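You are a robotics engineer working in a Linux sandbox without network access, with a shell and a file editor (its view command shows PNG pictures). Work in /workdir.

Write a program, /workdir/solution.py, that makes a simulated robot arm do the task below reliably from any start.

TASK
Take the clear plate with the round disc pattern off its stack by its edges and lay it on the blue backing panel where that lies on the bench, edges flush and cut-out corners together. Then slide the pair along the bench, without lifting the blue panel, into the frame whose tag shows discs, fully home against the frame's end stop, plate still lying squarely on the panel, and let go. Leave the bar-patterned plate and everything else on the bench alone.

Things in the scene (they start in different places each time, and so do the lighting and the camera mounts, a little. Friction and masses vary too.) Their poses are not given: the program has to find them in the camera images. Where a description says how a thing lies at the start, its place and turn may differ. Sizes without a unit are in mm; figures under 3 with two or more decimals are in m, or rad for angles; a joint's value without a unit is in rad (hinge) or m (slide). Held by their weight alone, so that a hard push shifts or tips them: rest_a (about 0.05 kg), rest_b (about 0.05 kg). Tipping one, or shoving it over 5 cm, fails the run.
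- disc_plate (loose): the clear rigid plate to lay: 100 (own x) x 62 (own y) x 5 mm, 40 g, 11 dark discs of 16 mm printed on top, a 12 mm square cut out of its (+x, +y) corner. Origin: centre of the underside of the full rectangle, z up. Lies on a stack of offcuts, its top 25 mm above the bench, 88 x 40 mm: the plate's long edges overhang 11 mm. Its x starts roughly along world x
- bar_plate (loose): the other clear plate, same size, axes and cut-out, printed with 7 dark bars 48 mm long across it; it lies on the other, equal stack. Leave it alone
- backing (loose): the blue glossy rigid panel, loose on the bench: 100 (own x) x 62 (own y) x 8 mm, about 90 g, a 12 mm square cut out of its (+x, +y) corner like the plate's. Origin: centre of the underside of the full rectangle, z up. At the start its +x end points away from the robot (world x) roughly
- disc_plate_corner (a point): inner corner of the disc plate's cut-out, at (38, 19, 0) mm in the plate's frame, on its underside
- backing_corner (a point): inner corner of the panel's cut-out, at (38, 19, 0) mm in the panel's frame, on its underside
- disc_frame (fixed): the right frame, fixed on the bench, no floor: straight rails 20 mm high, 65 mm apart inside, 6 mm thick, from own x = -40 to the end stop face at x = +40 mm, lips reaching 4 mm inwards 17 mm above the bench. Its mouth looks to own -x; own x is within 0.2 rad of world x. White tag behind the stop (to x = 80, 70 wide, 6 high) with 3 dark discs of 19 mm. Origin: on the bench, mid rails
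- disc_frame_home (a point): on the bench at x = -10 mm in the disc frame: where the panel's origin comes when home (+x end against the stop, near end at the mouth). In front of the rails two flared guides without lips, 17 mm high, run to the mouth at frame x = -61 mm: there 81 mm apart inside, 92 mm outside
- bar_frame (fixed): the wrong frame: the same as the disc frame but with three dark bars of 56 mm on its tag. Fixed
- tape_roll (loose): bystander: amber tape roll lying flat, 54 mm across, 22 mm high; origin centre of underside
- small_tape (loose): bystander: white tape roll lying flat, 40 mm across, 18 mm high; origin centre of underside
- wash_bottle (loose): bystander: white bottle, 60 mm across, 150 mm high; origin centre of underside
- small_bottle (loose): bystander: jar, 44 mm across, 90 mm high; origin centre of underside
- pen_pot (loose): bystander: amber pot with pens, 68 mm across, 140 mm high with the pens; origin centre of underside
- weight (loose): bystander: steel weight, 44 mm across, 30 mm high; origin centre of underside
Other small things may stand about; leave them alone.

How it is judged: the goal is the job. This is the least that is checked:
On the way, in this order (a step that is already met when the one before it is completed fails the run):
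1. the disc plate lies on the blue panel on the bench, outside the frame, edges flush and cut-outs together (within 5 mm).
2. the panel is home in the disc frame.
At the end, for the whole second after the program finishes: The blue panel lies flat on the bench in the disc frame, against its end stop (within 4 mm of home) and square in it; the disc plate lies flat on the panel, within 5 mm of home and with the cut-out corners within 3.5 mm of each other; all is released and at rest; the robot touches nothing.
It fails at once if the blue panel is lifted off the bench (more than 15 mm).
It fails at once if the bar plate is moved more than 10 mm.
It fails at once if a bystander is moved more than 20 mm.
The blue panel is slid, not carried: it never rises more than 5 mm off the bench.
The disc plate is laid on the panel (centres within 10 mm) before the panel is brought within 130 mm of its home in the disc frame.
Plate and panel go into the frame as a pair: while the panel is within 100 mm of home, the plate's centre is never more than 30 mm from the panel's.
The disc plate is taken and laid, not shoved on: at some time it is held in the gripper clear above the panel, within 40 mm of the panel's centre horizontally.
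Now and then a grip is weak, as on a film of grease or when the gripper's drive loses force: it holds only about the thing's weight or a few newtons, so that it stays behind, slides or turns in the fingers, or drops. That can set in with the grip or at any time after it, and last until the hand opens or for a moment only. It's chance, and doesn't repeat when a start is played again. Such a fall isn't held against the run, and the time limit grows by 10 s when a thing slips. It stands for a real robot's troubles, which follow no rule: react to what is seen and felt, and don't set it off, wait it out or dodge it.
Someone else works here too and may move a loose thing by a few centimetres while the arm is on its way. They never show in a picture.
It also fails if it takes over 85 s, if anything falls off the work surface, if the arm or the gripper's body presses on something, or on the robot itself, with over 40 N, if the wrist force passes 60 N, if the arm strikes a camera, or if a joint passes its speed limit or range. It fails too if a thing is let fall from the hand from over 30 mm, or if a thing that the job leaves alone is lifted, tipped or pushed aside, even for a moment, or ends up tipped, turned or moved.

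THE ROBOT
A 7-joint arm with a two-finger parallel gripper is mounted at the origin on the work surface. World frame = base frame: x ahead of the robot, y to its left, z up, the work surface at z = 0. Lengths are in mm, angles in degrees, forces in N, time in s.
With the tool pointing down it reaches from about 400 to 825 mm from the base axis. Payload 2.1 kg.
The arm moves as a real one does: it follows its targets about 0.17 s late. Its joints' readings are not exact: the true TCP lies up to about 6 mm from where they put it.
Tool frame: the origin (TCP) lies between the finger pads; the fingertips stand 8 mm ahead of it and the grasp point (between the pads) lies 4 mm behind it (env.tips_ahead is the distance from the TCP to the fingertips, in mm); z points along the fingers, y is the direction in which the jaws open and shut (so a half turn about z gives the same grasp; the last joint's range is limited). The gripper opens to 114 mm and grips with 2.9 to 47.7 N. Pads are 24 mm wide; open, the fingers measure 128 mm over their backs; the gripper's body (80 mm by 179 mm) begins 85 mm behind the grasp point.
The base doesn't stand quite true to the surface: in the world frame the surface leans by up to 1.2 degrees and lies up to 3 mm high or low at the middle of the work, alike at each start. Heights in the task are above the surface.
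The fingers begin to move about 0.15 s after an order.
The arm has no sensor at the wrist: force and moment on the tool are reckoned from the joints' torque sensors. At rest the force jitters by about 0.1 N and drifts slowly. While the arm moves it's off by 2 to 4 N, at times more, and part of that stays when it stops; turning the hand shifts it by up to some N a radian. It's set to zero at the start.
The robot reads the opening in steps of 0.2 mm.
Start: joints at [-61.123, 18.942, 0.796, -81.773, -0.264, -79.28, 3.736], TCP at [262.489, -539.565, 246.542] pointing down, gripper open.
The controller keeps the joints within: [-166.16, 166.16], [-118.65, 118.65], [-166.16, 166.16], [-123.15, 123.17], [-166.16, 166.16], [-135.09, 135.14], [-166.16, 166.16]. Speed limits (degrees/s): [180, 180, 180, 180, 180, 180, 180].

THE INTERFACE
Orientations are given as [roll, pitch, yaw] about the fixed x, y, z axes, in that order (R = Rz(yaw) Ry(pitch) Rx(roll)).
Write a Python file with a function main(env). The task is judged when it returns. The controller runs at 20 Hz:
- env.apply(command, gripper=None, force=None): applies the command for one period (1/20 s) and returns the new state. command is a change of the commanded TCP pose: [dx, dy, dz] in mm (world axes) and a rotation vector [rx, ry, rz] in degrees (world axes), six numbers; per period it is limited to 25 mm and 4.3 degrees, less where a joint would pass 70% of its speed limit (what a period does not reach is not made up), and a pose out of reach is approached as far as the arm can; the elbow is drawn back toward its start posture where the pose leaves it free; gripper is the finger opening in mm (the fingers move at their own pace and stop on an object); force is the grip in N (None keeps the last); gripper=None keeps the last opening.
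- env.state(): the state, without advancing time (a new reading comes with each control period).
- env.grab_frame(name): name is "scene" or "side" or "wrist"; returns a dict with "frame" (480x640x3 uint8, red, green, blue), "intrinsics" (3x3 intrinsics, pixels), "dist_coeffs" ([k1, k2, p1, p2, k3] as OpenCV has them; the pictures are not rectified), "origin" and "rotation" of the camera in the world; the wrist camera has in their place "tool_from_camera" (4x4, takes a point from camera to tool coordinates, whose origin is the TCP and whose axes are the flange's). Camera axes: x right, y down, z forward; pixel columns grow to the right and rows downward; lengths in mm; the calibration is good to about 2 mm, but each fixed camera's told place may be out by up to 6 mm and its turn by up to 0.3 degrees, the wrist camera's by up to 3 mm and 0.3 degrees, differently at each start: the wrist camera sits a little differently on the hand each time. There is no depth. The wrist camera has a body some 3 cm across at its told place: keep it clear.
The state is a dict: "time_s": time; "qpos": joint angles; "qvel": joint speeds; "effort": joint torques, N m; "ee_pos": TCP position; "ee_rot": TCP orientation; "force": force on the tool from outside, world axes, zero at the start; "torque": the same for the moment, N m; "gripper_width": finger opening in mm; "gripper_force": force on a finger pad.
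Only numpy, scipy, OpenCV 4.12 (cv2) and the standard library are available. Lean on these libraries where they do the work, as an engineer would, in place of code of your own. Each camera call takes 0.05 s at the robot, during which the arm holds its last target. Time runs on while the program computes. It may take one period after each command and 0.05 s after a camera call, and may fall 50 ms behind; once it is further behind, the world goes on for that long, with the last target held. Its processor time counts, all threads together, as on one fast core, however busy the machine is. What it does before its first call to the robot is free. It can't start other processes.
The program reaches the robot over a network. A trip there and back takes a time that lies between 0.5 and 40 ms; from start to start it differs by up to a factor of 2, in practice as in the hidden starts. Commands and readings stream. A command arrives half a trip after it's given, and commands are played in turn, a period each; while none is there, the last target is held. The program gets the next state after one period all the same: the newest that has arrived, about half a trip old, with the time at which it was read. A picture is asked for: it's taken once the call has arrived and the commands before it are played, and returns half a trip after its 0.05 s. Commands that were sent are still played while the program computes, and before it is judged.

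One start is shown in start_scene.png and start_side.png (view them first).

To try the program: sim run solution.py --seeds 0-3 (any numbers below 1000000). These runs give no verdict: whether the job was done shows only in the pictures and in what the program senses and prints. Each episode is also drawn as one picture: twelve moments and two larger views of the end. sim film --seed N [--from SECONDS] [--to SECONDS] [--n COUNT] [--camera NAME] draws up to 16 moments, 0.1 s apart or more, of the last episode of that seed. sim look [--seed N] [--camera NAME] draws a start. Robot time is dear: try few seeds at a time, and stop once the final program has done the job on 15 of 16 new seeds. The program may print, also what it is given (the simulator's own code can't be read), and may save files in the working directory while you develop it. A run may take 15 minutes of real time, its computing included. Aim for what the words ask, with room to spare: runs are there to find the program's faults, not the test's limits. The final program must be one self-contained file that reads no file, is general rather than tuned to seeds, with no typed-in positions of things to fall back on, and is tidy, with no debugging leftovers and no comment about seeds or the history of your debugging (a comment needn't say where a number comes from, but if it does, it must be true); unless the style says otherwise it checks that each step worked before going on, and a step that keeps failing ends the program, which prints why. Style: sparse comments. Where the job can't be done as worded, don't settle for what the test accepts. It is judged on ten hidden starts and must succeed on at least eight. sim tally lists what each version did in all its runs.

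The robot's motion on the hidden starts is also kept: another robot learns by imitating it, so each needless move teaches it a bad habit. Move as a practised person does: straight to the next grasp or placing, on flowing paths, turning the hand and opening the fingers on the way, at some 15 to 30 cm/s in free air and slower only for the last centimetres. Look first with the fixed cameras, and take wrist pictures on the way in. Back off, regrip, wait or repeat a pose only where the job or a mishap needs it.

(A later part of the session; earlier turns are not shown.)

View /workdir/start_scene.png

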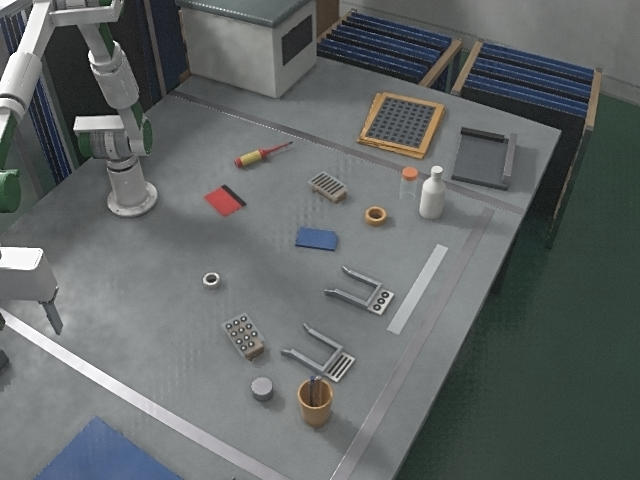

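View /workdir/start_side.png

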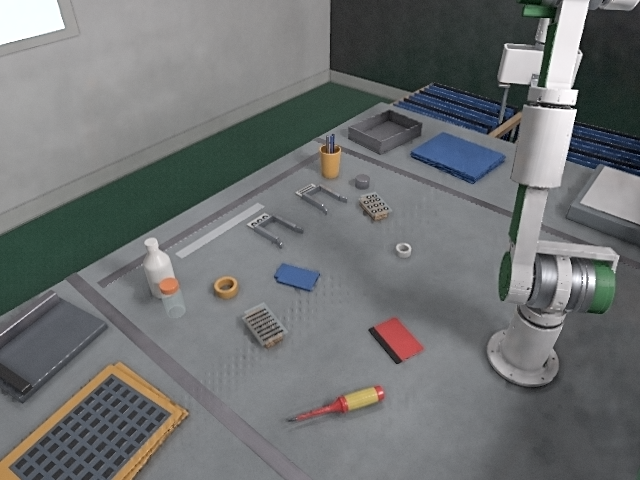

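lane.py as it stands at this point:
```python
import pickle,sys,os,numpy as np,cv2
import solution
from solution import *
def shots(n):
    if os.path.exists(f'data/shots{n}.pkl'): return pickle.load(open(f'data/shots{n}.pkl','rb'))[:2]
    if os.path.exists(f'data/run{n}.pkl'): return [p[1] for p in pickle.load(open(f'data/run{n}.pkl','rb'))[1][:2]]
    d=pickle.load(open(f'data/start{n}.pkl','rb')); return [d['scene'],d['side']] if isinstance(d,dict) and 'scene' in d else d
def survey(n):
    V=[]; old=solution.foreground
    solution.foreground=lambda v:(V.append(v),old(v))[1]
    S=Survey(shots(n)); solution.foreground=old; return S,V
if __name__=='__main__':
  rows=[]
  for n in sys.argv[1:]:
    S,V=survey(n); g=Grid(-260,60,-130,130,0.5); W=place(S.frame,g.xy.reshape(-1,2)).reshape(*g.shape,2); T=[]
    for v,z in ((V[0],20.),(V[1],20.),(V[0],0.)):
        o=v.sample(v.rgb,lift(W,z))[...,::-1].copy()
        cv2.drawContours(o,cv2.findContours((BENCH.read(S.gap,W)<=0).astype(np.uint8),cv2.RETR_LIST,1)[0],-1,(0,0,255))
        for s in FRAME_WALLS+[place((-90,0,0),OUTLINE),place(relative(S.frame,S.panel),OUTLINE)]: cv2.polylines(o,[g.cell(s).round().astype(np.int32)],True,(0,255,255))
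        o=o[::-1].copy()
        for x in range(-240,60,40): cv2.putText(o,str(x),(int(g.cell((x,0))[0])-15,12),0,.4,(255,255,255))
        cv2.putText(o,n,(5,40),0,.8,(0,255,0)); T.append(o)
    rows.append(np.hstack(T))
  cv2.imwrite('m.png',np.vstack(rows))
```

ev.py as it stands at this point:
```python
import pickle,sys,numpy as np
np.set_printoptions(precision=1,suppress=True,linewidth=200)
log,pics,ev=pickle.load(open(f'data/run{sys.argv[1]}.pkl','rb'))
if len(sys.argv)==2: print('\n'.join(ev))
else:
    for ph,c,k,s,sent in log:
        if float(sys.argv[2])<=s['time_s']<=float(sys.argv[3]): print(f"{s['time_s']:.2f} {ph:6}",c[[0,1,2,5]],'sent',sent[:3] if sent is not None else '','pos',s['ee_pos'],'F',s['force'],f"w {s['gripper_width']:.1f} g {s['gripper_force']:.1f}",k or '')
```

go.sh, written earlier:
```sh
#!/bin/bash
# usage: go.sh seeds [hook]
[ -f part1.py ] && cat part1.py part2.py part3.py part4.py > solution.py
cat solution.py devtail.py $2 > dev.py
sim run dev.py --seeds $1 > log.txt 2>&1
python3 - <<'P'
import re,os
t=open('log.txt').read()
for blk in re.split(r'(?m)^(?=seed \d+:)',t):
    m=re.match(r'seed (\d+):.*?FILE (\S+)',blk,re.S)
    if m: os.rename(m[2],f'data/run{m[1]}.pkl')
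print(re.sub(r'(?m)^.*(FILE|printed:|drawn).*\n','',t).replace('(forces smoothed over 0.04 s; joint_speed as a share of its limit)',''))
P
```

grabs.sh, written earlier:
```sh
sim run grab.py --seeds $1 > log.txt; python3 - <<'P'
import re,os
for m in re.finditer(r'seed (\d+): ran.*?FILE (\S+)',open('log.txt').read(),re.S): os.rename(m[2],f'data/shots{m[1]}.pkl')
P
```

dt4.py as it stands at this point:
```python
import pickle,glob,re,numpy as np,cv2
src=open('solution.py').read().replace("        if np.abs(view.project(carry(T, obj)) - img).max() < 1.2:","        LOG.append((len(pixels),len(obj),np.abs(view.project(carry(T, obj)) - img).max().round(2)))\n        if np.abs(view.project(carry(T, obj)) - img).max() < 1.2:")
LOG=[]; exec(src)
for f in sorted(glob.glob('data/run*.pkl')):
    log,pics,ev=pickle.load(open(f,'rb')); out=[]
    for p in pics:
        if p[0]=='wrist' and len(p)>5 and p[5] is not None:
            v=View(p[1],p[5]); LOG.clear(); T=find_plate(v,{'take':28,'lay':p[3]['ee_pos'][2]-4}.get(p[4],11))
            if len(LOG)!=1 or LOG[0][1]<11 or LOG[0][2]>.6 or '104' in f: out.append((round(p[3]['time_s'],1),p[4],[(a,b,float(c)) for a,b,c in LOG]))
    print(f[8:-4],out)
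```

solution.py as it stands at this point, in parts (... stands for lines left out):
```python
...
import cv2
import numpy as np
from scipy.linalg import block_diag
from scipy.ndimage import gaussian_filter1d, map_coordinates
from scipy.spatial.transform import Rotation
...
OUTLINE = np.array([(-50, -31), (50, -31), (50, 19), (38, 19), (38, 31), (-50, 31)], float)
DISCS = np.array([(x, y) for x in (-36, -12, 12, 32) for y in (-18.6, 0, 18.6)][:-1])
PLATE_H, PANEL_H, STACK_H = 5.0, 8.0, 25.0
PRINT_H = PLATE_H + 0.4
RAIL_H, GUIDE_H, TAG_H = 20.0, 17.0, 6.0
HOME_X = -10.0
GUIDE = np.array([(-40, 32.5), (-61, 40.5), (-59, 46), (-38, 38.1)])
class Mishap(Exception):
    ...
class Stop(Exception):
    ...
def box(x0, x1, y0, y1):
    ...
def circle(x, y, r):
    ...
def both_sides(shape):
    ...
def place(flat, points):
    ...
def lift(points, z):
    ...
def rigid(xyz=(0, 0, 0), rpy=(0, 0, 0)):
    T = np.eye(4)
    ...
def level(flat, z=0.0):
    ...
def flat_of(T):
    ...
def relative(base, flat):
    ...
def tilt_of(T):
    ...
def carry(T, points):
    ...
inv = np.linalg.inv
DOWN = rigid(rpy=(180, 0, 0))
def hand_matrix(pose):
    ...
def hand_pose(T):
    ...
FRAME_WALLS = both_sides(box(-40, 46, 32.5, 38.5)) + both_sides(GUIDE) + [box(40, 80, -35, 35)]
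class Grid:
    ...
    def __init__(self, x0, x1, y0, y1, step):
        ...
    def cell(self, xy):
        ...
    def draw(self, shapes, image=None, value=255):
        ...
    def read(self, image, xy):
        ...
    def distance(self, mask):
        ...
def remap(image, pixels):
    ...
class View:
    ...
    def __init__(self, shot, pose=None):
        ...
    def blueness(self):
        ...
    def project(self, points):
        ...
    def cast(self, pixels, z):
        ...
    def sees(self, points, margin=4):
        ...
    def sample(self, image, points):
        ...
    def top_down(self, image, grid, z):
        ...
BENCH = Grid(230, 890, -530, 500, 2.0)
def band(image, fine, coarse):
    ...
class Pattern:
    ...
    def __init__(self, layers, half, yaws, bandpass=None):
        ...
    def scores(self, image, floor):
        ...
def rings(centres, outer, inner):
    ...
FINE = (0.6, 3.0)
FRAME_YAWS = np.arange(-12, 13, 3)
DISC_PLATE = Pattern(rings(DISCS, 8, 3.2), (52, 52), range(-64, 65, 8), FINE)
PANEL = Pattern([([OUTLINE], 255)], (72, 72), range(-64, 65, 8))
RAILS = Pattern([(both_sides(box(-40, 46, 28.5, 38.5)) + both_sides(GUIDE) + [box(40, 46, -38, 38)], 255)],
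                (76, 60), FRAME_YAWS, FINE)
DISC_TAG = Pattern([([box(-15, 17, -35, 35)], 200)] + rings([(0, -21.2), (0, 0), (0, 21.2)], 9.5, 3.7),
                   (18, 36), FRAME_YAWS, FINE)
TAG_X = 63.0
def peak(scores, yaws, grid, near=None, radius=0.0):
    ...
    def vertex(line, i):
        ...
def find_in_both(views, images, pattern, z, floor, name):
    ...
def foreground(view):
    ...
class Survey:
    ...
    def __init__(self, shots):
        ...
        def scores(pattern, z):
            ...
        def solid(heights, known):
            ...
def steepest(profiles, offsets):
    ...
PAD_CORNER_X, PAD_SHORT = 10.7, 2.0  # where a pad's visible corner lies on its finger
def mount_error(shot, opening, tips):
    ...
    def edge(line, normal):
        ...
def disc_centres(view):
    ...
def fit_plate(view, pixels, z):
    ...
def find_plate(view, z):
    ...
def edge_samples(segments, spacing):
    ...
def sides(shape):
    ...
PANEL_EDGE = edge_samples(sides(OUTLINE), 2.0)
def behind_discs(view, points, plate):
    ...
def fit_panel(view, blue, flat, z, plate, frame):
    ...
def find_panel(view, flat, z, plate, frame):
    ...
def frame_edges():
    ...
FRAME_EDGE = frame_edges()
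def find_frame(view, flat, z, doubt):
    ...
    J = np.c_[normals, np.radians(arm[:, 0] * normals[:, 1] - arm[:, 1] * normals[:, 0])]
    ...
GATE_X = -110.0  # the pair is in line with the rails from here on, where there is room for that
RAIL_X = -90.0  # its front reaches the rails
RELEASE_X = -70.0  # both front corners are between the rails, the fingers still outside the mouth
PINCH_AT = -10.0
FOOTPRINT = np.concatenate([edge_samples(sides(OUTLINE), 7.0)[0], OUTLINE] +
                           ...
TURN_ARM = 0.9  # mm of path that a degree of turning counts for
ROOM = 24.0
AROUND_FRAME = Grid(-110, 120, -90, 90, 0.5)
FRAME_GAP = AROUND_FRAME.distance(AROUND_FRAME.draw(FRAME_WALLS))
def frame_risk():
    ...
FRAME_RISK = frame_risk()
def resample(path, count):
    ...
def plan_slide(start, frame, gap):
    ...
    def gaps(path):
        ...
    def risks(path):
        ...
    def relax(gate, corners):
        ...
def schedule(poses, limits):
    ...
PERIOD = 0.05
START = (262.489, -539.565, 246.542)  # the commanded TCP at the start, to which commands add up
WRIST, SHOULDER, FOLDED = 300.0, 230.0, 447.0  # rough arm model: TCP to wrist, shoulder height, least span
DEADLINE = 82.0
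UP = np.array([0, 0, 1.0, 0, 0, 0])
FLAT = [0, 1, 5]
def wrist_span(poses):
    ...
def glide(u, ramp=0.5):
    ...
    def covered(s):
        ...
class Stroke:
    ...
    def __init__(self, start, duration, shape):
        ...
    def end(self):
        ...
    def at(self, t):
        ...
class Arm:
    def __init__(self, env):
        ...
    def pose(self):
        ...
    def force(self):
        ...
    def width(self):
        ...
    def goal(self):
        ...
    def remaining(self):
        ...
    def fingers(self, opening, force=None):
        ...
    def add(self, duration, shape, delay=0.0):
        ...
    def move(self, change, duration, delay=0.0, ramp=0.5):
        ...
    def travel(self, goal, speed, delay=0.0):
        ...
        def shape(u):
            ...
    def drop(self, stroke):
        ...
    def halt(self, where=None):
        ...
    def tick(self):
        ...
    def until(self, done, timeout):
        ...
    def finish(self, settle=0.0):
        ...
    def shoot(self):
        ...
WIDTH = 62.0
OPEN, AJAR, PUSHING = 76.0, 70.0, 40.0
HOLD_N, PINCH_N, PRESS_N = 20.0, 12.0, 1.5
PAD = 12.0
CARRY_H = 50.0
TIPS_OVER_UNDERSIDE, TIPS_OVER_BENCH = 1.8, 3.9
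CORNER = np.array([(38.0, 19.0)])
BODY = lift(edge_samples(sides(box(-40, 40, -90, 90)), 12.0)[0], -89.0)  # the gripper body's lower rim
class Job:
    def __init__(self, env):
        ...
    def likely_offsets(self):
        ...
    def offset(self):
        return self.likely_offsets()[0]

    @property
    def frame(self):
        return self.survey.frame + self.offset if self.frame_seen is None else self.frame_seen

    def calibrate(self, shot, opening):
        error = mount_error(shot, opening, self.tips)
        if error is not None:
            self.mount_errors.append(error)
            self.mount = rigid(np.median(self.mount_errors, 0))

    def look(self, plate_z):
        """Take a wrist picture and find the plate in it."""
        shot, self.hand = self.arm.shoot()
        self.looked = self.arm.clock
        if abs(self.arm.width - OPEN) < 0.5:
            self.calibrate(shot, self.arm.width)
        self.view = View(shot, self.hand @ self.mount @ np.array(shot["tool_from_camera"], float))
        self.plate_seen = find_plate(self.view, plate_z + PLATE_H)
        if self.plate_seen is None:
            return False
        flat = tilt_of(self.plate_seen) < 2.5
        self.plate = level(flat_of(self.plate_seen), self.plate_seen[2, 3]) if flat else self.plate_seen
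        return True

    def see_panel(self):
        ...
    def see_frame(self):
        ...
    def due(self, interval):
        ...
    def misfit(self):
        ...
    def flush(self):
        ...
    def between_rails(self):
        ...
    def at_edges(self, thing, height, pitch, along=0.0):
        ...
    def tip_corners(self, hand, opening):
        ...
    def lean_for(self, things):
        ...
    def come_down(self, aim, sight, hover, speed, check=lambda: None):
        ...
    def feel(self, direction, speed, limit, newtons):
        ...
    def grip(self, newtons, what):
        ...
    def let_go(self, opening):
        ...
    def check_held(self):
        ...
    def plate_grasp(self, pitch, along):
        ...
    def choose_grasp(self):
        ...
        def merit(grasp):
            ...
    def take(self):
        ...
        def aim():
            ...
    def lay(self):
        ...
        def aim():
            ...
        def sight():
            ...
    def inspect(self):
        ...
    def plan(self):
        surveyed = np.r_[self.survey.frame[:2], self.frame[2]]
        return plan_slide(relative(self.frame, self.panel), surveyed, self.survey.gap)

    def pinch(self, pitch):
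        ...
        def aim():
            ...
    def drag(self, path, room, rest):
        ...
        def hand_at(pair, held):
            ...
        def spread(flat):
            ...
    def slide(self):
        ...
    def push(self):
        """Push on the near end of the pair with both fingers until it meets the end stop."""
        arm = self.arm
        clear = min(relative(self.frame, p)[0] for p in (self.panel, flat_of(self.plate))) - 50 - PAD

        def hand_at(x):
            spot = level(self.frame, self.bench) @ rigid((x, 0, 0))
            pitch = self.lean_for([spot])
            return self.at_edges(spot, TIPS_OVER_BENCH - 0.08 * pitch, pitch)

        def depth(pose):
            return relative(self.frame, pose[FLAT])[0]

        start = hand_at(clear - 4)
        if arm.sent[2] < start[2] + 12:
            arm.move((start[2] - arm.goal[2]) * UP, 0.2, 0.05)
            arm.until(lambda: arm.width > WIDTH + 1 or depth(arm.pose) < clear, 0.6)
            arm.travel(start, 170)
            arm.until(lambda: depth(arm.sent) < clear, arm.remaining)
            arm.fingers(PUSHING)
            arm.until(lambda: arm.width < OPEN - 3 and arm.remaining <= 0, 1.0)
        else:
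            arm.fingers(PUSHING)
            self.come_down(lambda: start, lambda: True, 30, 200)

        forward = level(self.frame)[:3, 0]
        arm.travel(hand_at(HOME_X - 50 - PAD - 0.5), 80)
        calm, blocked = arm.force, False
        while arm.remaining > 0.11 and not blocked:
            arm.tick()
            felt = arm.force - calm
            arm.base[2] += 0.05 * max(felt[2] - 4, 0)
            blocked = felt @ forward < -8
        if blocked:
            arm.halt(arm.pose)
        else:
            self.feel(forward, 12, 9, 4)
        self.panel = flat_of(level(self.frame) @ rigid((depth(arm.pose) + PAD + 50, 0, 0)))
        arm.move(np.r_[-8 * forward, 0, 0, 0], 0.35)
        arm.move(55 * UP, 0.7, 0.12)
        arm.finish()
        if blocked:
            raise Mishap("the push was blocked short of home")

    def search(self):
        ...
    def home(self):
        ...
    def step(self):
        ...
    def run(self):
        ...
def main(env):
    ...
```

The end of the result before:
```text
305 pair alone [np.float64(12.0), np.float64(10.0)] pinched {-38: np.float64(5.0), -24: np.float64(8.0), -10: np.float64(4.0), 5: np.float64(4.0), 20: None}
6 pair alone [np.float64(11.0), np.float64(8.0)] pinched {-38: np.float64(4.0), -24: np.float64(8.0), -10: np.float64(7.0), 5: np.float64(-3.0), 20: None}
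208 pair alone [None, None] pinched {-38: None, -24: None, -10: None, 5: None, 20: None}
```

```bash
cd /workdir && cat > hull.py <<'E'
from lane import *
import glob,re
def tight(S,V,H):
    G=[foreground(v) for v in V]
    seen=[np.min([v.top_down(g,BENCH,z) for z in H],0) for v,g in zip(V,G)]
    return cv2.morphologyEx(((np.min(seen,0)>50)&(np.max(seen,0)>150)).astype(np.uint8),cv2.MORPH_OPEN,np.ones((5,5)))
T=[]
for n in '200 203 305 6 19 41 208 102'.split():
    S,V=survey(n); g=Grid(-260,-30,-110,110,0.5); W=place(S.frame,g.xy.reshape(-1,2)).reshape(*g.shape,2)
    o=(V[0].sample(V[0].rgb,lift(W,21.))//2+V[1].sample(V[1].rgb,lift(W,21.))//2)[...,::-1].copy()
    for m,c in ((S.gap,(0,0,255)),(BENCH.distance(tight(S,V,[0,8,17])),(0,255,0)),(BENCH.distance(tight(S,V,[0,8,17,22])),(255,100,0))):
        cv2.drawContours(o,cv2.findContours((BENCH.read(m,W)<=1).astype(np.uint8),cv2.RETR_LIST,1)[0],-1,c)
    T.append(o[::-1])
cv2.imwrite('m.png',np.vstack([np.hstack(T[:4]),np.hstack(T[4:])]))
N=sorted({re.search(r'\d+',f)[0] for f in glob.glob('data/run*.pkl')+glob.glob('data/start*.pkl')+glob.glob('data/shots*.pkl')},key=int)
sw=np.vstack([edge_samples(sides(b),4.)[0] for b in both_sides(box(-148,-70,38,46))])
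print({n:round(float(BENCH.read(S.gap,place(S.frame,sw)).min())) for n in N for S in [survey(n)[0]]})
E
python3 hull.py
```

View /workdir/m.png

```text
{'0': 74, '1': 68, '2': 68, '3': 68, '4': 22, '5': 135, '6': -10, '7': 29, '8': 125, '9': 124, '10': 64, '11': 108, '12': 12, '13': 61, '14': 13, '15': 127, '18': 103, '19': -4, '25': 42, '28': 77, '35': 69, '41': -25, '102': 8, '104': 118, '112': 106, '120': 103, '121': 64, '200': -28, '203': -28, '208': -24, '212': 106, '305': -13}
```

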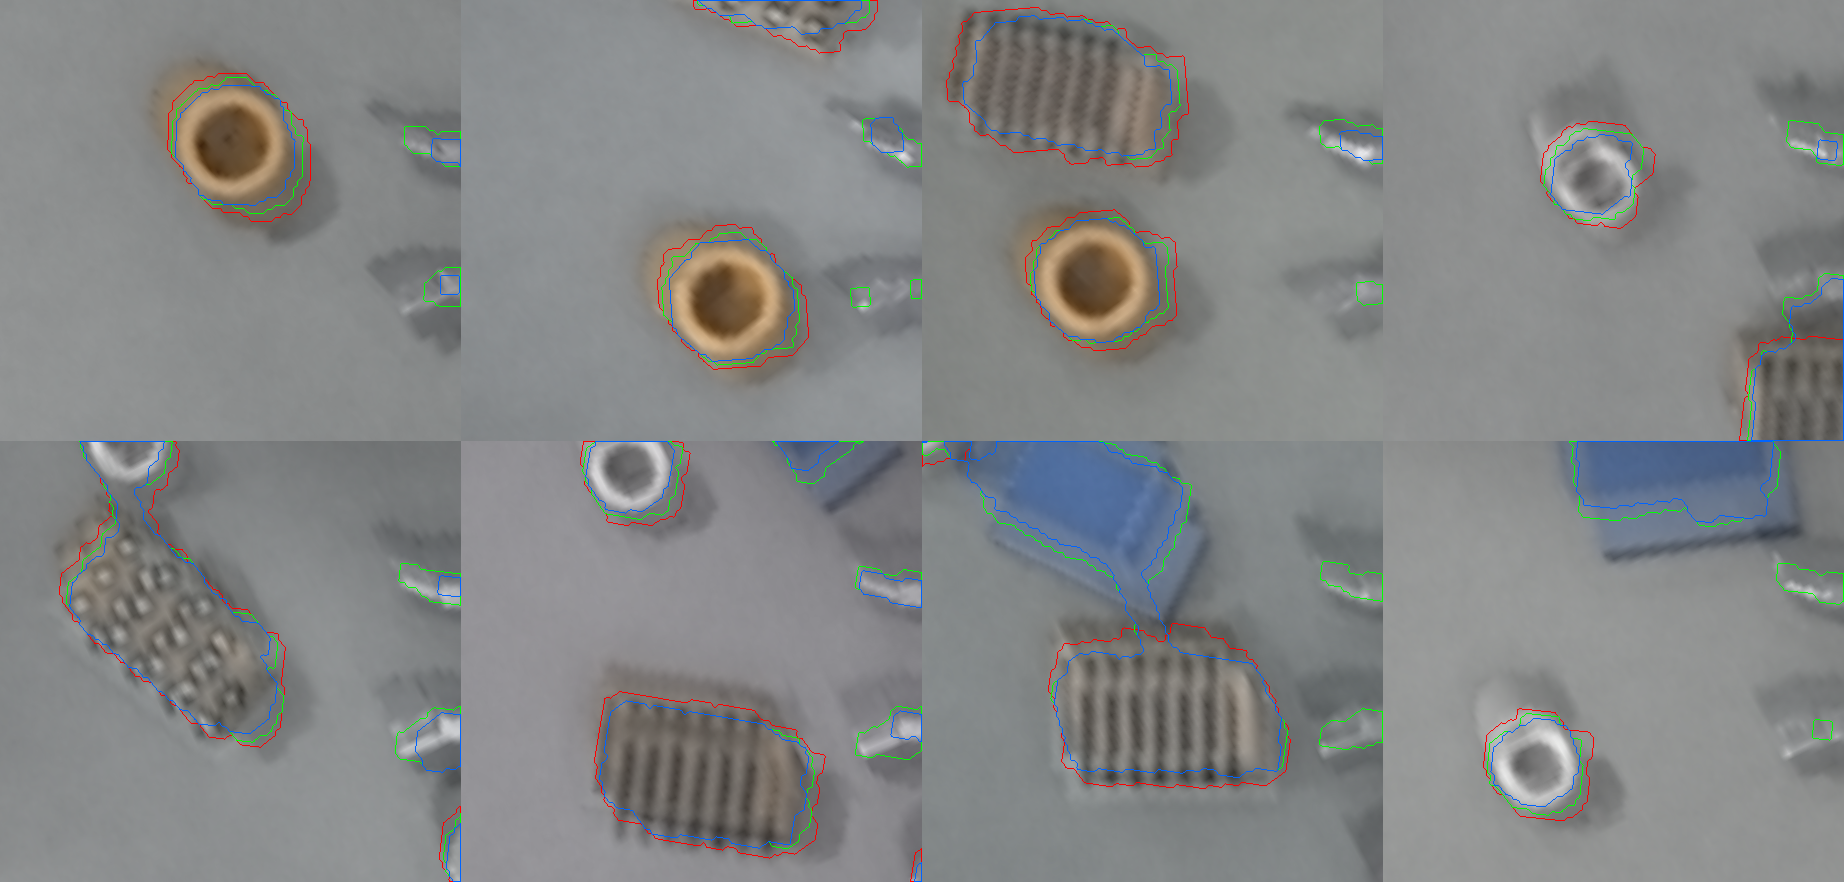

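```bash
cd /workdir && cp solution.py old/sol_v28.py && python3 - <<'E'
s=open('solution.py').read()
def rep(a,b):
    global s
    assert s.count(a)==1,a
    s=s.replace(a,b)
rep('''    def look(self, plate_z):''','''    def look(self, plate_z):''')
rep('''    def calibrate(self, shot, opening):''','''    @property
    def frame_on_map(self):
        return np.r_[self.survey.frame[:2], self.frame[2]]

    def calibrate(self, shot, opening):''')
rep('''        surveyed = np.r_[self.survey.frame[:2], self.frame[2]]
        return plan_slide(relative(self.frame, self.panel), surveyed, self.survey.gap)''','''        return plan_slide(relative(self.frame, self.panel), self.frame_on_map, self.survey.gap)''')
rep('''        start = hand_at(clear - 4)
        if arm.sent[2] < start[2] + 12:
''','''        def narrow_when_above():
            if arm.pose[2] > start[2] + 12:
                arm.fingers(PUSHING)

        start = hand_at(clear - 4)
        way_back = np.vstack(both_sides(np.linspace((clear - 4 - PAD, OPEN / 2 + 7), (clear + 50, OPEN / 2 + 7), 16)))
        if arm.sent[2] < start[2] + 12 and BENCH.read(self.survey.gap, place(self.frame_on_map, way_back)).min() > 3:
''')
rep('''            arm.fingers(PUSHING)
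            self.come_down(lambda: start, lambda: True, 30, 200)''','''            self.come_down(lambda: start, lambda: True, 35, 200, narrow_when_above)''')
open('solution.py','w').write(s)
E
awk 'length>120' solution.py
cat > hook_hop.py <<'E'
def DEVHOOK(E,env):
    push=Job.push
    def p(j):
        j.survey.gap=j.survey.gap*0; push(j)
    Job.push=p
E
./go.sh 104 hook_hop.py; python3 ev.py 104 | tail -8 | cut -c1-140; python3 ev.py 104 10.8 13.2 | cut -c1-170
```

```text
seed 104: ran (16.6 s, 0.28 s of it while the program computed)
  peaks : {'wrist_N': 9.56, 'joint_speed': 0.23}
    done: the pair is home in the disc frame
    END t=15.2 panel [-9.9 -0.6  0.3] plate [-9.8 -0.2  0.4] offs [array([-0.5, -1.2, -0. ]), array([-2.2, -3.1, -0. ])] mount [0.6 0.9 0.6]
    tall room 213.0 push ['sp (8, 0) ']
1 run

10.85   look True [505.1  66.5   5.4  -0.3   0.2   9.9] hand [495.7  64.6  10.6  -0.    8.   10. ]
10.85   see_panel True [505.4  66.5  10.2] z -2.5 misfit 0.5 inframe [-72.1   0.1   0.1]
10.85   see_frame True [576.4  79.4  10.1] prior [574.8  80.8  12. ]
10.85 == push
13.70 == feel
15.17   look True [566.8  77.4   5.4   0.4  -0.   10. ] hand [499.9  65.8  59.6   0.   -0.2   9.9]
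15.17   see_panel True [566.8  77.    9.9] z -3.2 misfit 0.7 inframe [-9.9 -0.7 -0.2]
15.17   see_frame True [576.5  79.2   9.6] prior [574.8  80.8  12. ]
10.90 push   [0.  0.  0.2 0. ] sent [498.2  64.8  10.6] pos [497.4  64.7  10.6] F [-2.2  1.2  1.4] w 61.8 g 12.0 
10.95 push   [0. 0. 1. 0.] sent [498.2  64.8  10.7] pos [500.1  65.1   9.9] F [ 0.2  3.2 -1. ] w 64.9 g 0.0 
11.00 push   [0.  0.  2.5 0. ] sent [498.2  64.8  11.8] pos [499.9  65.2  10.3] F [-1.5  2.9 -0.1] w 70.2 g 0.0 
11.05 push   [0.  0.  4.2 0. ] sent [498.2  64.8  14.3] pos [499.3  65.2  10.4] F [-1.5  3.3 -0.7] w 74.1 g 0.0 
11.10 push   [0.  0.  5.4 0. ] sent [498.2  64.8  18.5] pos [498.7  65.1  10.9] F [-1.4  3.1 -1. ] w 75.3 g 0.0 
11.15 push   [0. 0. 6. 0.] sent [498.2  64.8  23.9] pos [497.8  64.9  12.6] F [-1.2  2.3 -2.3] w 75.7 g 0.0 
11.20 push   [-0.1 -0.   5.6  0. ] sent [498.2  64.8  29.9] pos [497.6  64.8  16. ] F [-1.6  2.5 -2.3] w 75.9 g 0.0 
11.25 push   [-0.6 -0.1  4.4  0. ] sent [498.1  64.8  35.5] pos [497.8  64.8  20.8] F [ 0.2  2.6 -1.2] w 75.9 g 0.0 
11.30 push   [-1.5 -0.2  2.8  0. ] sent [497.6  64.7  40. ] pos [498.1  64.8  26.1] F [ 0.3  2.2 -1. ] w 75.9 g 0.0 
11.35 push   [-2.8 -0.5  1.3  0. ] sent [496.1  64.5  42.8] pos [498.2  64.8  31.3] F [-1.2  1.5 -0.6] w 76.1 g 0.0 {'gripper': 40.0, 'force': None}
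11.40 push   [-4.1 -0.7  0.3  0. ] sent [493.3  64.   44.1] pos [497.9  64.7  36. ] F [-1.7  3.2 -1. ] w 76.1 g 0.0 {'gripper': 40.0, 'force': None}
11.45 push   [-5.5 -0.9  0.   0. ] sent [489.2  63.3  44.3] pos [498.3  64.7  40.1] F [ 0.3  3.2 -1.2] w 76.1 g 0.0 {'gripper': 40.0, 'force': None}
11.50 push   [-6.5 -1.1  0.   0. ] sent [483.7  62.4  44.3] pos [495.9  64.6  42.5] F [ 0.9  2.6 -0.1] w 74.5 g 0.0 {'gripper': 40.0, 'force': None}
11.55 push   [-7.1 -1.2  0.   0. ] sent [477.2  61.3  44.3] pos [491.8  64.2  43.7] F [-0.3  2.9 -1.1] w 69.6 g 0.0 {'gripper': 40.0, 'force': None}
11.60 push   [-7.2 -1.2  0.   0. ] sent [470.1  60.1  44.3] pos [486.8  63.4  44.4] F [ 0.7  2.9 -1.2] w 63.4 g 0.0 {'gripper': 40.0, 'force': None}
11.65 push   [-6.7 -1.1 -0.   0. ] sent [463.   58.9  44.3] pos [481.   62.4  44.9] F [-0.6  2.6 -0.3] w 56.9 g 0.0 {'gripper': 40.0, 'force': None}
11.70 push   [-5.8 -1.  -0.1  0. ] sent [456.3  57.8  44.3] pos [474.7  61.3  45.3] F [-0.7  3.2 -0.1] w 50.4 g 0.0 {'gripper': 40.0, 'force': None}
11.75 push   [-4.5 -0.8 -0.5  0. ] sent [450.5  56.9  44.3] pos [468.2  60.2  45.5] F [-1.2  2.4  0.2] w 44.1 g 0.0 {'gripper': 40.0, 'force': None}
11.80 push   [-3.1 -0.5 -1.3  0. ] sent [446.   56.1  43.7] pos [462.   59.1  45.7] F [-0.8  3.8  0.4] w 41.4 g 0.0 {'gripper': 40.0, 'force': None}
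11.85 push   [-1.8 -0.3 -2.2  0. ] sent [442.8  55.6  42.5] pos [456.4  58.1  45.5] F [-0.1  3.2  0.4] w 40.6 g 0.0 {'gripper': 40.0, 'force': None}
11.90 push   [-0.8 -0.1 -3.1  0. ] sent [441.   55.3  40.3] pos [451.5  57.4  45. ] F [-1.1  2.6  0.6] w 40.2 g 0.0 {'gripper': 40.0, 'force': None}
11.95 push   [-0.2 -0.  -4.   0. ] sent [440.2  55.2  37.1] pos [447.   56.9  43.8] F [-1.1  2.5  0.1] w 40.0 g 0.0 {'gripper': 40.0, 'force': None}
12.00 push   [-0.  -0.  -4.5  0. ] sent [440.1  55.1  33.2] pos [443.5  56.6  41.7] F [-2.1  2.  -0.2] w 40.0 g 0.0 {'gripper': 40.0, 'force': None}
12.05 push   [ 0.   0.  -4.6 -0. ] sent [440.1  55.1  28.7] pos [442.4  56.9  38.7] F [-0.5  2.3  0.1] w 40.0 g 0.0 {'gripper': 40.0, 'force': None}
12.10 push   [ 0.   0.  -4.4 -0. ] sent [440.1  55.1  24. ] pos [441.8  56.6  35.9] F [-1.4  1.8  1. ] w 40.0 g 0.0 {'gripper': 40.0, 'force': None}
12.15 push   [ 0.   0.  -3.8 -0. ] sent [440.1  55.1  19.6] pos [441.7  56.3  32.1] F [-0.4  3.1  0.4] w 40.0 g 0.0 {'gripper': 40.0, 'force': None}
12.20 push   [ 0.   0.  -2.9 -0. ] sent [440.1  55.1  15.8] pos [441.5  56.1  27.8] F [-1.2  1.3 -0.4] w 40.0 g 0.0 {'gripper': 40.0, 'force': None}
12.25 push   [ 0.  0. -2. -0.] sent [440.1  55.1  12.9] pos [441.1  56.   23.5] F [-0.4  2.3  0. ] w 40.0 g 0.0 {'gripper': 40.0, 'force': None}
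12.30 push   [ 0.   0.  -1.1 -0. ] sent [440.1  55.1  10.9] pos [440.8  55.8  19.6] F [0.1 1.7 0.4] w 40.0 g 0.0 {'gripper': 40.0, 'force': None}
12.35 push   [ 0.   0.  -0.4 -0. ] sent [440.1  55.1   9.8] pos [440.6  55.6  16.3] F [0.3 1.3 1.2] w 40.0 g 0.0 
12.40 push   [ 0.  0. -0. -0.] sent [440.1  55.1   9.4] pos [440.5  55.3  13.8] F [-1.1  1.8  1.1] w 40.0 g 0.0 
12.45 push   [ 0.  0.  0. -0.] sent [440.1  55.1   9.3] pos [440.5  54.9  12.1] F [-1.3  2.9  0.6] w 40.0 g 0.0 
12.50 push   [ 0.2  0.   0.  -0. ] sent [440.1  55.1   9.3] pos [440.8  54.5  11. ] F [-0.8  2.5  0.9] w 40.0 g 0.0 
12.55 push   [ 0.5  0.1  0.  -0. ] sent [440.3  55.2   9.3] pos [441.1  54.3  10.3] F [-0.9  3.   0.9] w 40.0 g 0.0 
12.60 push   [ 0.9  0.2  0.  -0. ] sent [440.8  55.3   9.3] pos [441.4  54.5  10. ] F [-1.2  3.5  1. ] w 40.0 g 0.0 
12.65 push   [ 1.4  0.3  0.  -0. ] sent [441.7  55.4   9.3] pos [441.7  54.4   9.6] F [-1.   3.1  1.1] w 40.0 g 0.0 
12.70 push   [ 2.   0.4  0.  -0. ] sent [443.1  55.7   9.3] pos [441.3  54.4   9.1] F [-1.2  3.3  0.7] w 40.0 g 0.0 
12.75 push   [ 2.5  0.4  0.  -0. ] sent [445.1  56.    9.3] pos [440.9  54.3   8.6] F [-1.   3.2  0.7] w 40.0 g 0.0 
12.80 push   [ 3.   0.5  0.  -0. ] sent [447.6  56.5   9.3] pos [440.3  54.2   8.4] F [-0.3  3.1  1.2] w 40.0 g 0.0 
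12.85 push   [ 3.5  0.6 -0.  -0. ] sent [450.6  57.    9.3] pos [441.3  54.5   8.3] F [-0.6  2.3  0.1] w 40.0 g 0.0 
12.90 push   [ 3.8  0.7  0.  -0. ] sent [454.1  57.6   9.3] pos [444.4  55.2   8.6] F [-0.8  2.3 -0.3] w 40.0 g 0.0 
12.95 push   [ 3.9  0.7  0.  -0. ] sent [457.8  58.3   9.3] pos [447.6  56.1   8.8] F [-2.4  2.2  0.1] w 40.0 g 0.1 
13.00 push   [ 3.9  0.7  0.  -0. ] sent [461.7  59.    9.3] pos [451.1  57.    8.8] F [-1.9  2.3 -0.4] w 40.0 g 0.1 
13.05 push   [ 3.9  0.7  0.  -0. ] sent [465.7  59.7   9.3] pos [455.1  57.9   9. ] F [-1.9  1.7 -0. ] w 40.0 g 0.1 
13.10 push   [ 3.9  0.7 -0.  -0. ] sent [469.6  60.4   9.3] pos [459.1  58.7   9.1] F [-1.9  2.5  0.3] w 40.0 g 0.1 
13.15 push   [ 3.9  0.7  0.  -0. ] sent [473.5  61.1   9.3] pos [463.1  59.5   9.1] F [-1.6  2.2 -0.9] w 40.0 g 0.1 
13.20 push   [ 3.9  0.7  0.  -0. ] sent [477.5  61.8   9.3] pos [467.2  60.2   9.2] F [-1.7  2.4 -0.5] w 40.0 g 0.1
```

```bash
cd /workdir && for s in 400-403 404-407; do sim run solution.py --seeds $s | sed 's/(forces smoothed.*limit)//' | grep -v -e drawn -e printed; done
```

```text
seed 400: ran (14.85 s, 0.36 s of it while the program computed)
  peaks : {'wrist_N': 7.9, 'joint_speed': 0.35}
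    done: the pair is home in the disc frame
seed 401: ran (16.05 s, 0.21 s of it while the program computed)
  peaks : {'wrist_N': 8.7, 'joint_speed': 0.17}; upsets: ['backing was moved 19 mm at 2.5 s']
    done: the pair is home in the disc frame
seed 402: ran (14.09 s, 0.3 s of it while the program computed)
  peaks : {'wrist_N': 9.99, 'joint_speed': 0.33}; upsets: ['backing was moved 20 mm at 1.9 s']
    done: the pair is home in the disc frame
seed 403: ran (16.36 s, 0.52 s of it while the program computed)
  peaks : {'wrist_N': 8.43, 'joint_speed': 0.38}; upsets: ['backing was moved 28 mm at 5.1 s']
    done: the pair is home in the disc frame
4 run
seed 404: ran (17.37 s, 0.53 s of it while the program computed)
  peaks : {'wrist_N': 8.98, 'joint_speed': 0.2}; upsets: ['backing was moved 27 mm at 2.4 s']
    done: the pair is home in the disc frame
seed 405: ran (15.04 s, 0.48 s of it while the program computed)
  peaks : {'wrist_N': 8.88, 'joint_speed': 0.3}
    done: the pair is home in the disc frame
seed 406: ran (15.66 s, 0.55 s of it while the program computed)
  peaks : {'wrist_N': 7.95, 'joint_speed': 0.18}
    done: the pair is home in the disc frame
seed 407: ran (15.96 s, 0.46 s of it while the program computed)
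  peaks : {'wrist_N': 8.11, 'joint_speed': 0.26}
    done: the pair is home in the disc frame
4 run
```

```bash
cd /workdir && for s in 408-411 412-415; do sim run solution.py --seeds $s | sed 's/(forces smoothed.*limit)//' | grep -v -e drawn -e printed; done; sim tally | tail -2
```

```text
seed 408: ran (17.36 s, 0.62 s of it while the program computed)
  peaks : {'wrist_N': 8.44, 'joint_speed': 0.38}; upsets: ['backing was moved 26 mm at 2.6 s']
    done: the pair is home in the disc frame
seed 409: ran (18.93 s, 0.57 s of it while the program computed)
  peaks : {'wrist_N': 9.04, 'joint_speed': 0.17}
    done: the pair is home in the disc frame
seed 410: ran (16.64 s, 0.6 s of it while the program computed)
  peaks : {'wrist_N': 8.82, 'joint_speed': 0.23}
    done: the pair is home in the disc frame
seed 411: ran (15.48 s, 0.57 s of it while the program computed)
  peaks : {'wrist_N': 8.96, 'joint_speed': 0.23}; upsets: ['backing was moved 29 mm at 4.7 s']
    done: the pair is home in the disc frame
4 run
seed 412: ran (8.87 s, 0.36 s of it while the program computed)
  peaks : {'wrist_N': 9.3, 'joint_speed': 0.18}
    stopped: there is no free way to slide the pair into the frame
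seed 413: ran (19.04 s, 0.42 s of it while the program computed)
  peaks : {'wrist_N': 8.96, 'joint_speed': 0.21}; upsets: ['backing was moved 29 mm at 2.2 s']
    done: the pair is home in the disc frame
seed 414: ran (10.02 s, 0.59 s of it while the program computed)
  peaks : {'wrist_N': 6.54, 'joint_speed': 0.17}
    stopped: there is no free way to slide the pair into the frame
seed 415: ran (16.4 s, 0.71 s of it while the program computed)
  peaks : {'wrist_N': 9.85, 'joint_speed': 0.22}
    done: the pair is home in the disc frame
4 run
version 29, dev.py: 1 runs, on seeds 104; peak wrist force 10 N, highest fall 0 mm, largest shift of a thing to be left alone 0 mm
version 30, solution.py as it stands: 16 runs, on seeds 400-415; peak wrist force 10 N, highest fall 0 mm, largest shift of a thing to be left alone 0 mm
```

```bash
cd /workdir && sh grabs.sh 412,414; python3 lane.py 412 414; python3 - <<'E'
from lane import *
for n in ('412','414','305','6'):
    S,V=survey(n); print(n,relative(S.frame,S.panel).round(),S.frame.round())
E
```

View /workdir/m.png

```text
412 [-118.  189.  -18.] [ 548. -136.    3.]
414 [-99. 151. -41.] [ 652. -202.    8.]
305 [-171. -252.    1.] [653. 196.  -5.]
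6 [ 48. 307.  -5.] [ 526. -180.    7.]
```

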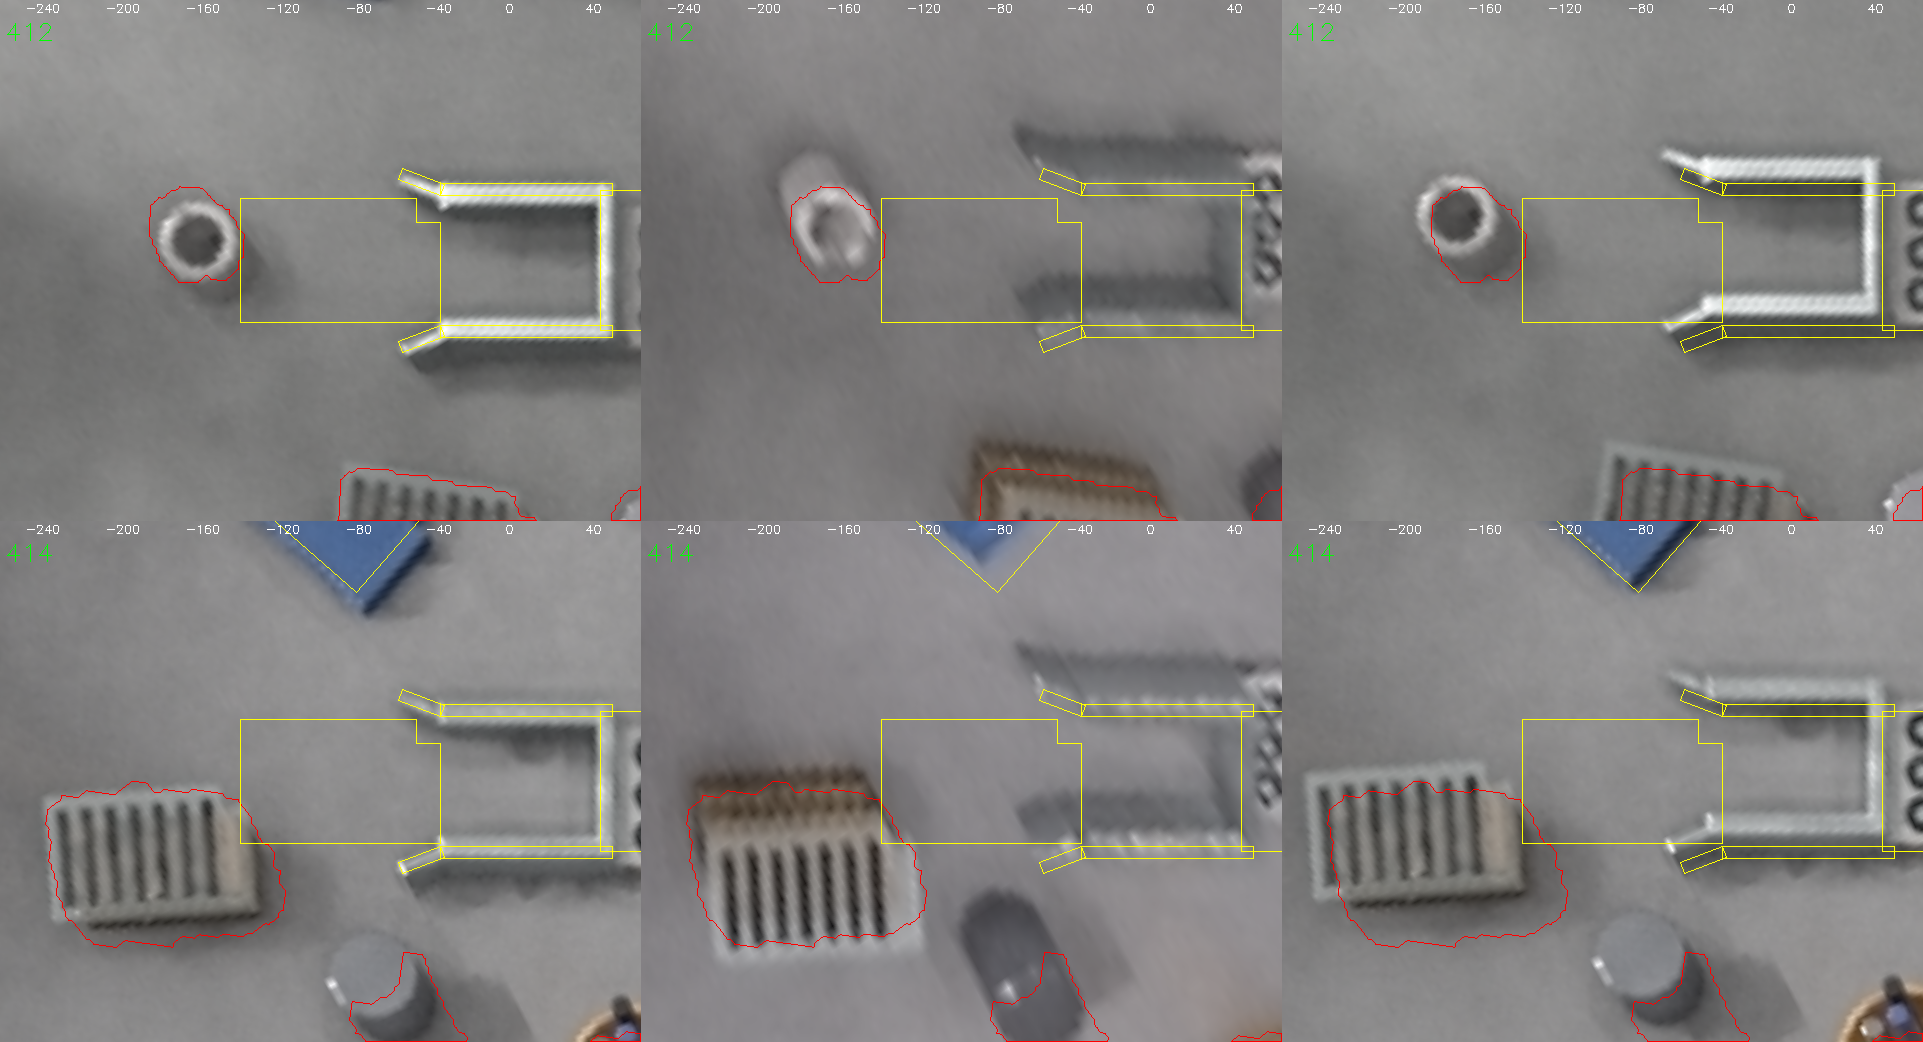

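```bash
cd /workdir && cp solution.py old/sol_v30.py && cat > rim.py <<'E'
from lane import *
import glob,re,time
N=sorted({re.search(r'\d+',f)[0] for f in glob.glob('data/run*.pkl')+glob.glob('data/start*.pkl')+glob.glob('data/shots*.pkl')},key=int)
SV={n:survey(n) for n in N}
def rim_scores(view,radii,z):
    top=np.log(view.top_down(view.rgb,BENCH,z)+np.float32(10))
    d=[cv2.Sobel(c,-1,1,0,scale=1/8)+1j*cv2.Sobel(c,-1,0,1,scale=1/8) for c in (top[...,1],1.5*(top[...,0]-top[...,2]))]
    e=sum(g*g for g in d)/(sum(np.abs(g)**2 for g in d)+FL**2)
    w=Grid(-32,32,-32,32,2.).xy@(1,1j); k=sum(np.exp(-((np.abs(w)-r)/1.8)**2) for r in radii); k=k/k.sum()*np.exp(2j*np.angle(w))
    return cv2.filter2D(e.real.astype(np.float32),-1,k.real.astype(np.float32))+cv2.filter2D(e.imag.astype(np.float32),-1,k.imag.astype(np.float32))
FL=.02
if __name__=='__main__':
  rows=[]
  for name,radii,z in (('amber',(27,),22),('white',(20,),18),('weight',(22,),30)):
    T=[]
    for n,(S,V) in SV.items():
        t=time.process_time(); sc=[rim_scores(v,radii,z) for v in V]; j=sum(cv2.dilate(s,np.ones((3,3)))+.2*s for s in sc); t=time.process_time()-t
        c=BENCH.xy.reshape(-1,2)[j.argmax()]; j2=np.where(np.linalg.norm(BENCH.xy-c,axis=-1)>30,j,0)
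        g=Grid(c[0]-45,c[0]+45,c[1]-45,c[1]+45,.85)
        o=np.vstack([v.sample(v.rgb,lift(g.xy,z))[::-1,:,::-1] for v in V]).copy()
        cv2.putText(o,f'{n} {j.max():.1f} {j2.max():.1f}',(0,10),0,.38,(0,255,255)); T.append(o)
    T+=[T[0]*0]*(-len(T)%17); rows+=[np.hstack(T[i:i+17]) for i in range(0,len(T),17)]
  print(t); cv2.imwrite('m.png',np.vstack(rows))
E
python3 rim.py
```

View /workdir/m.png

```text
0.19909014499999955
```

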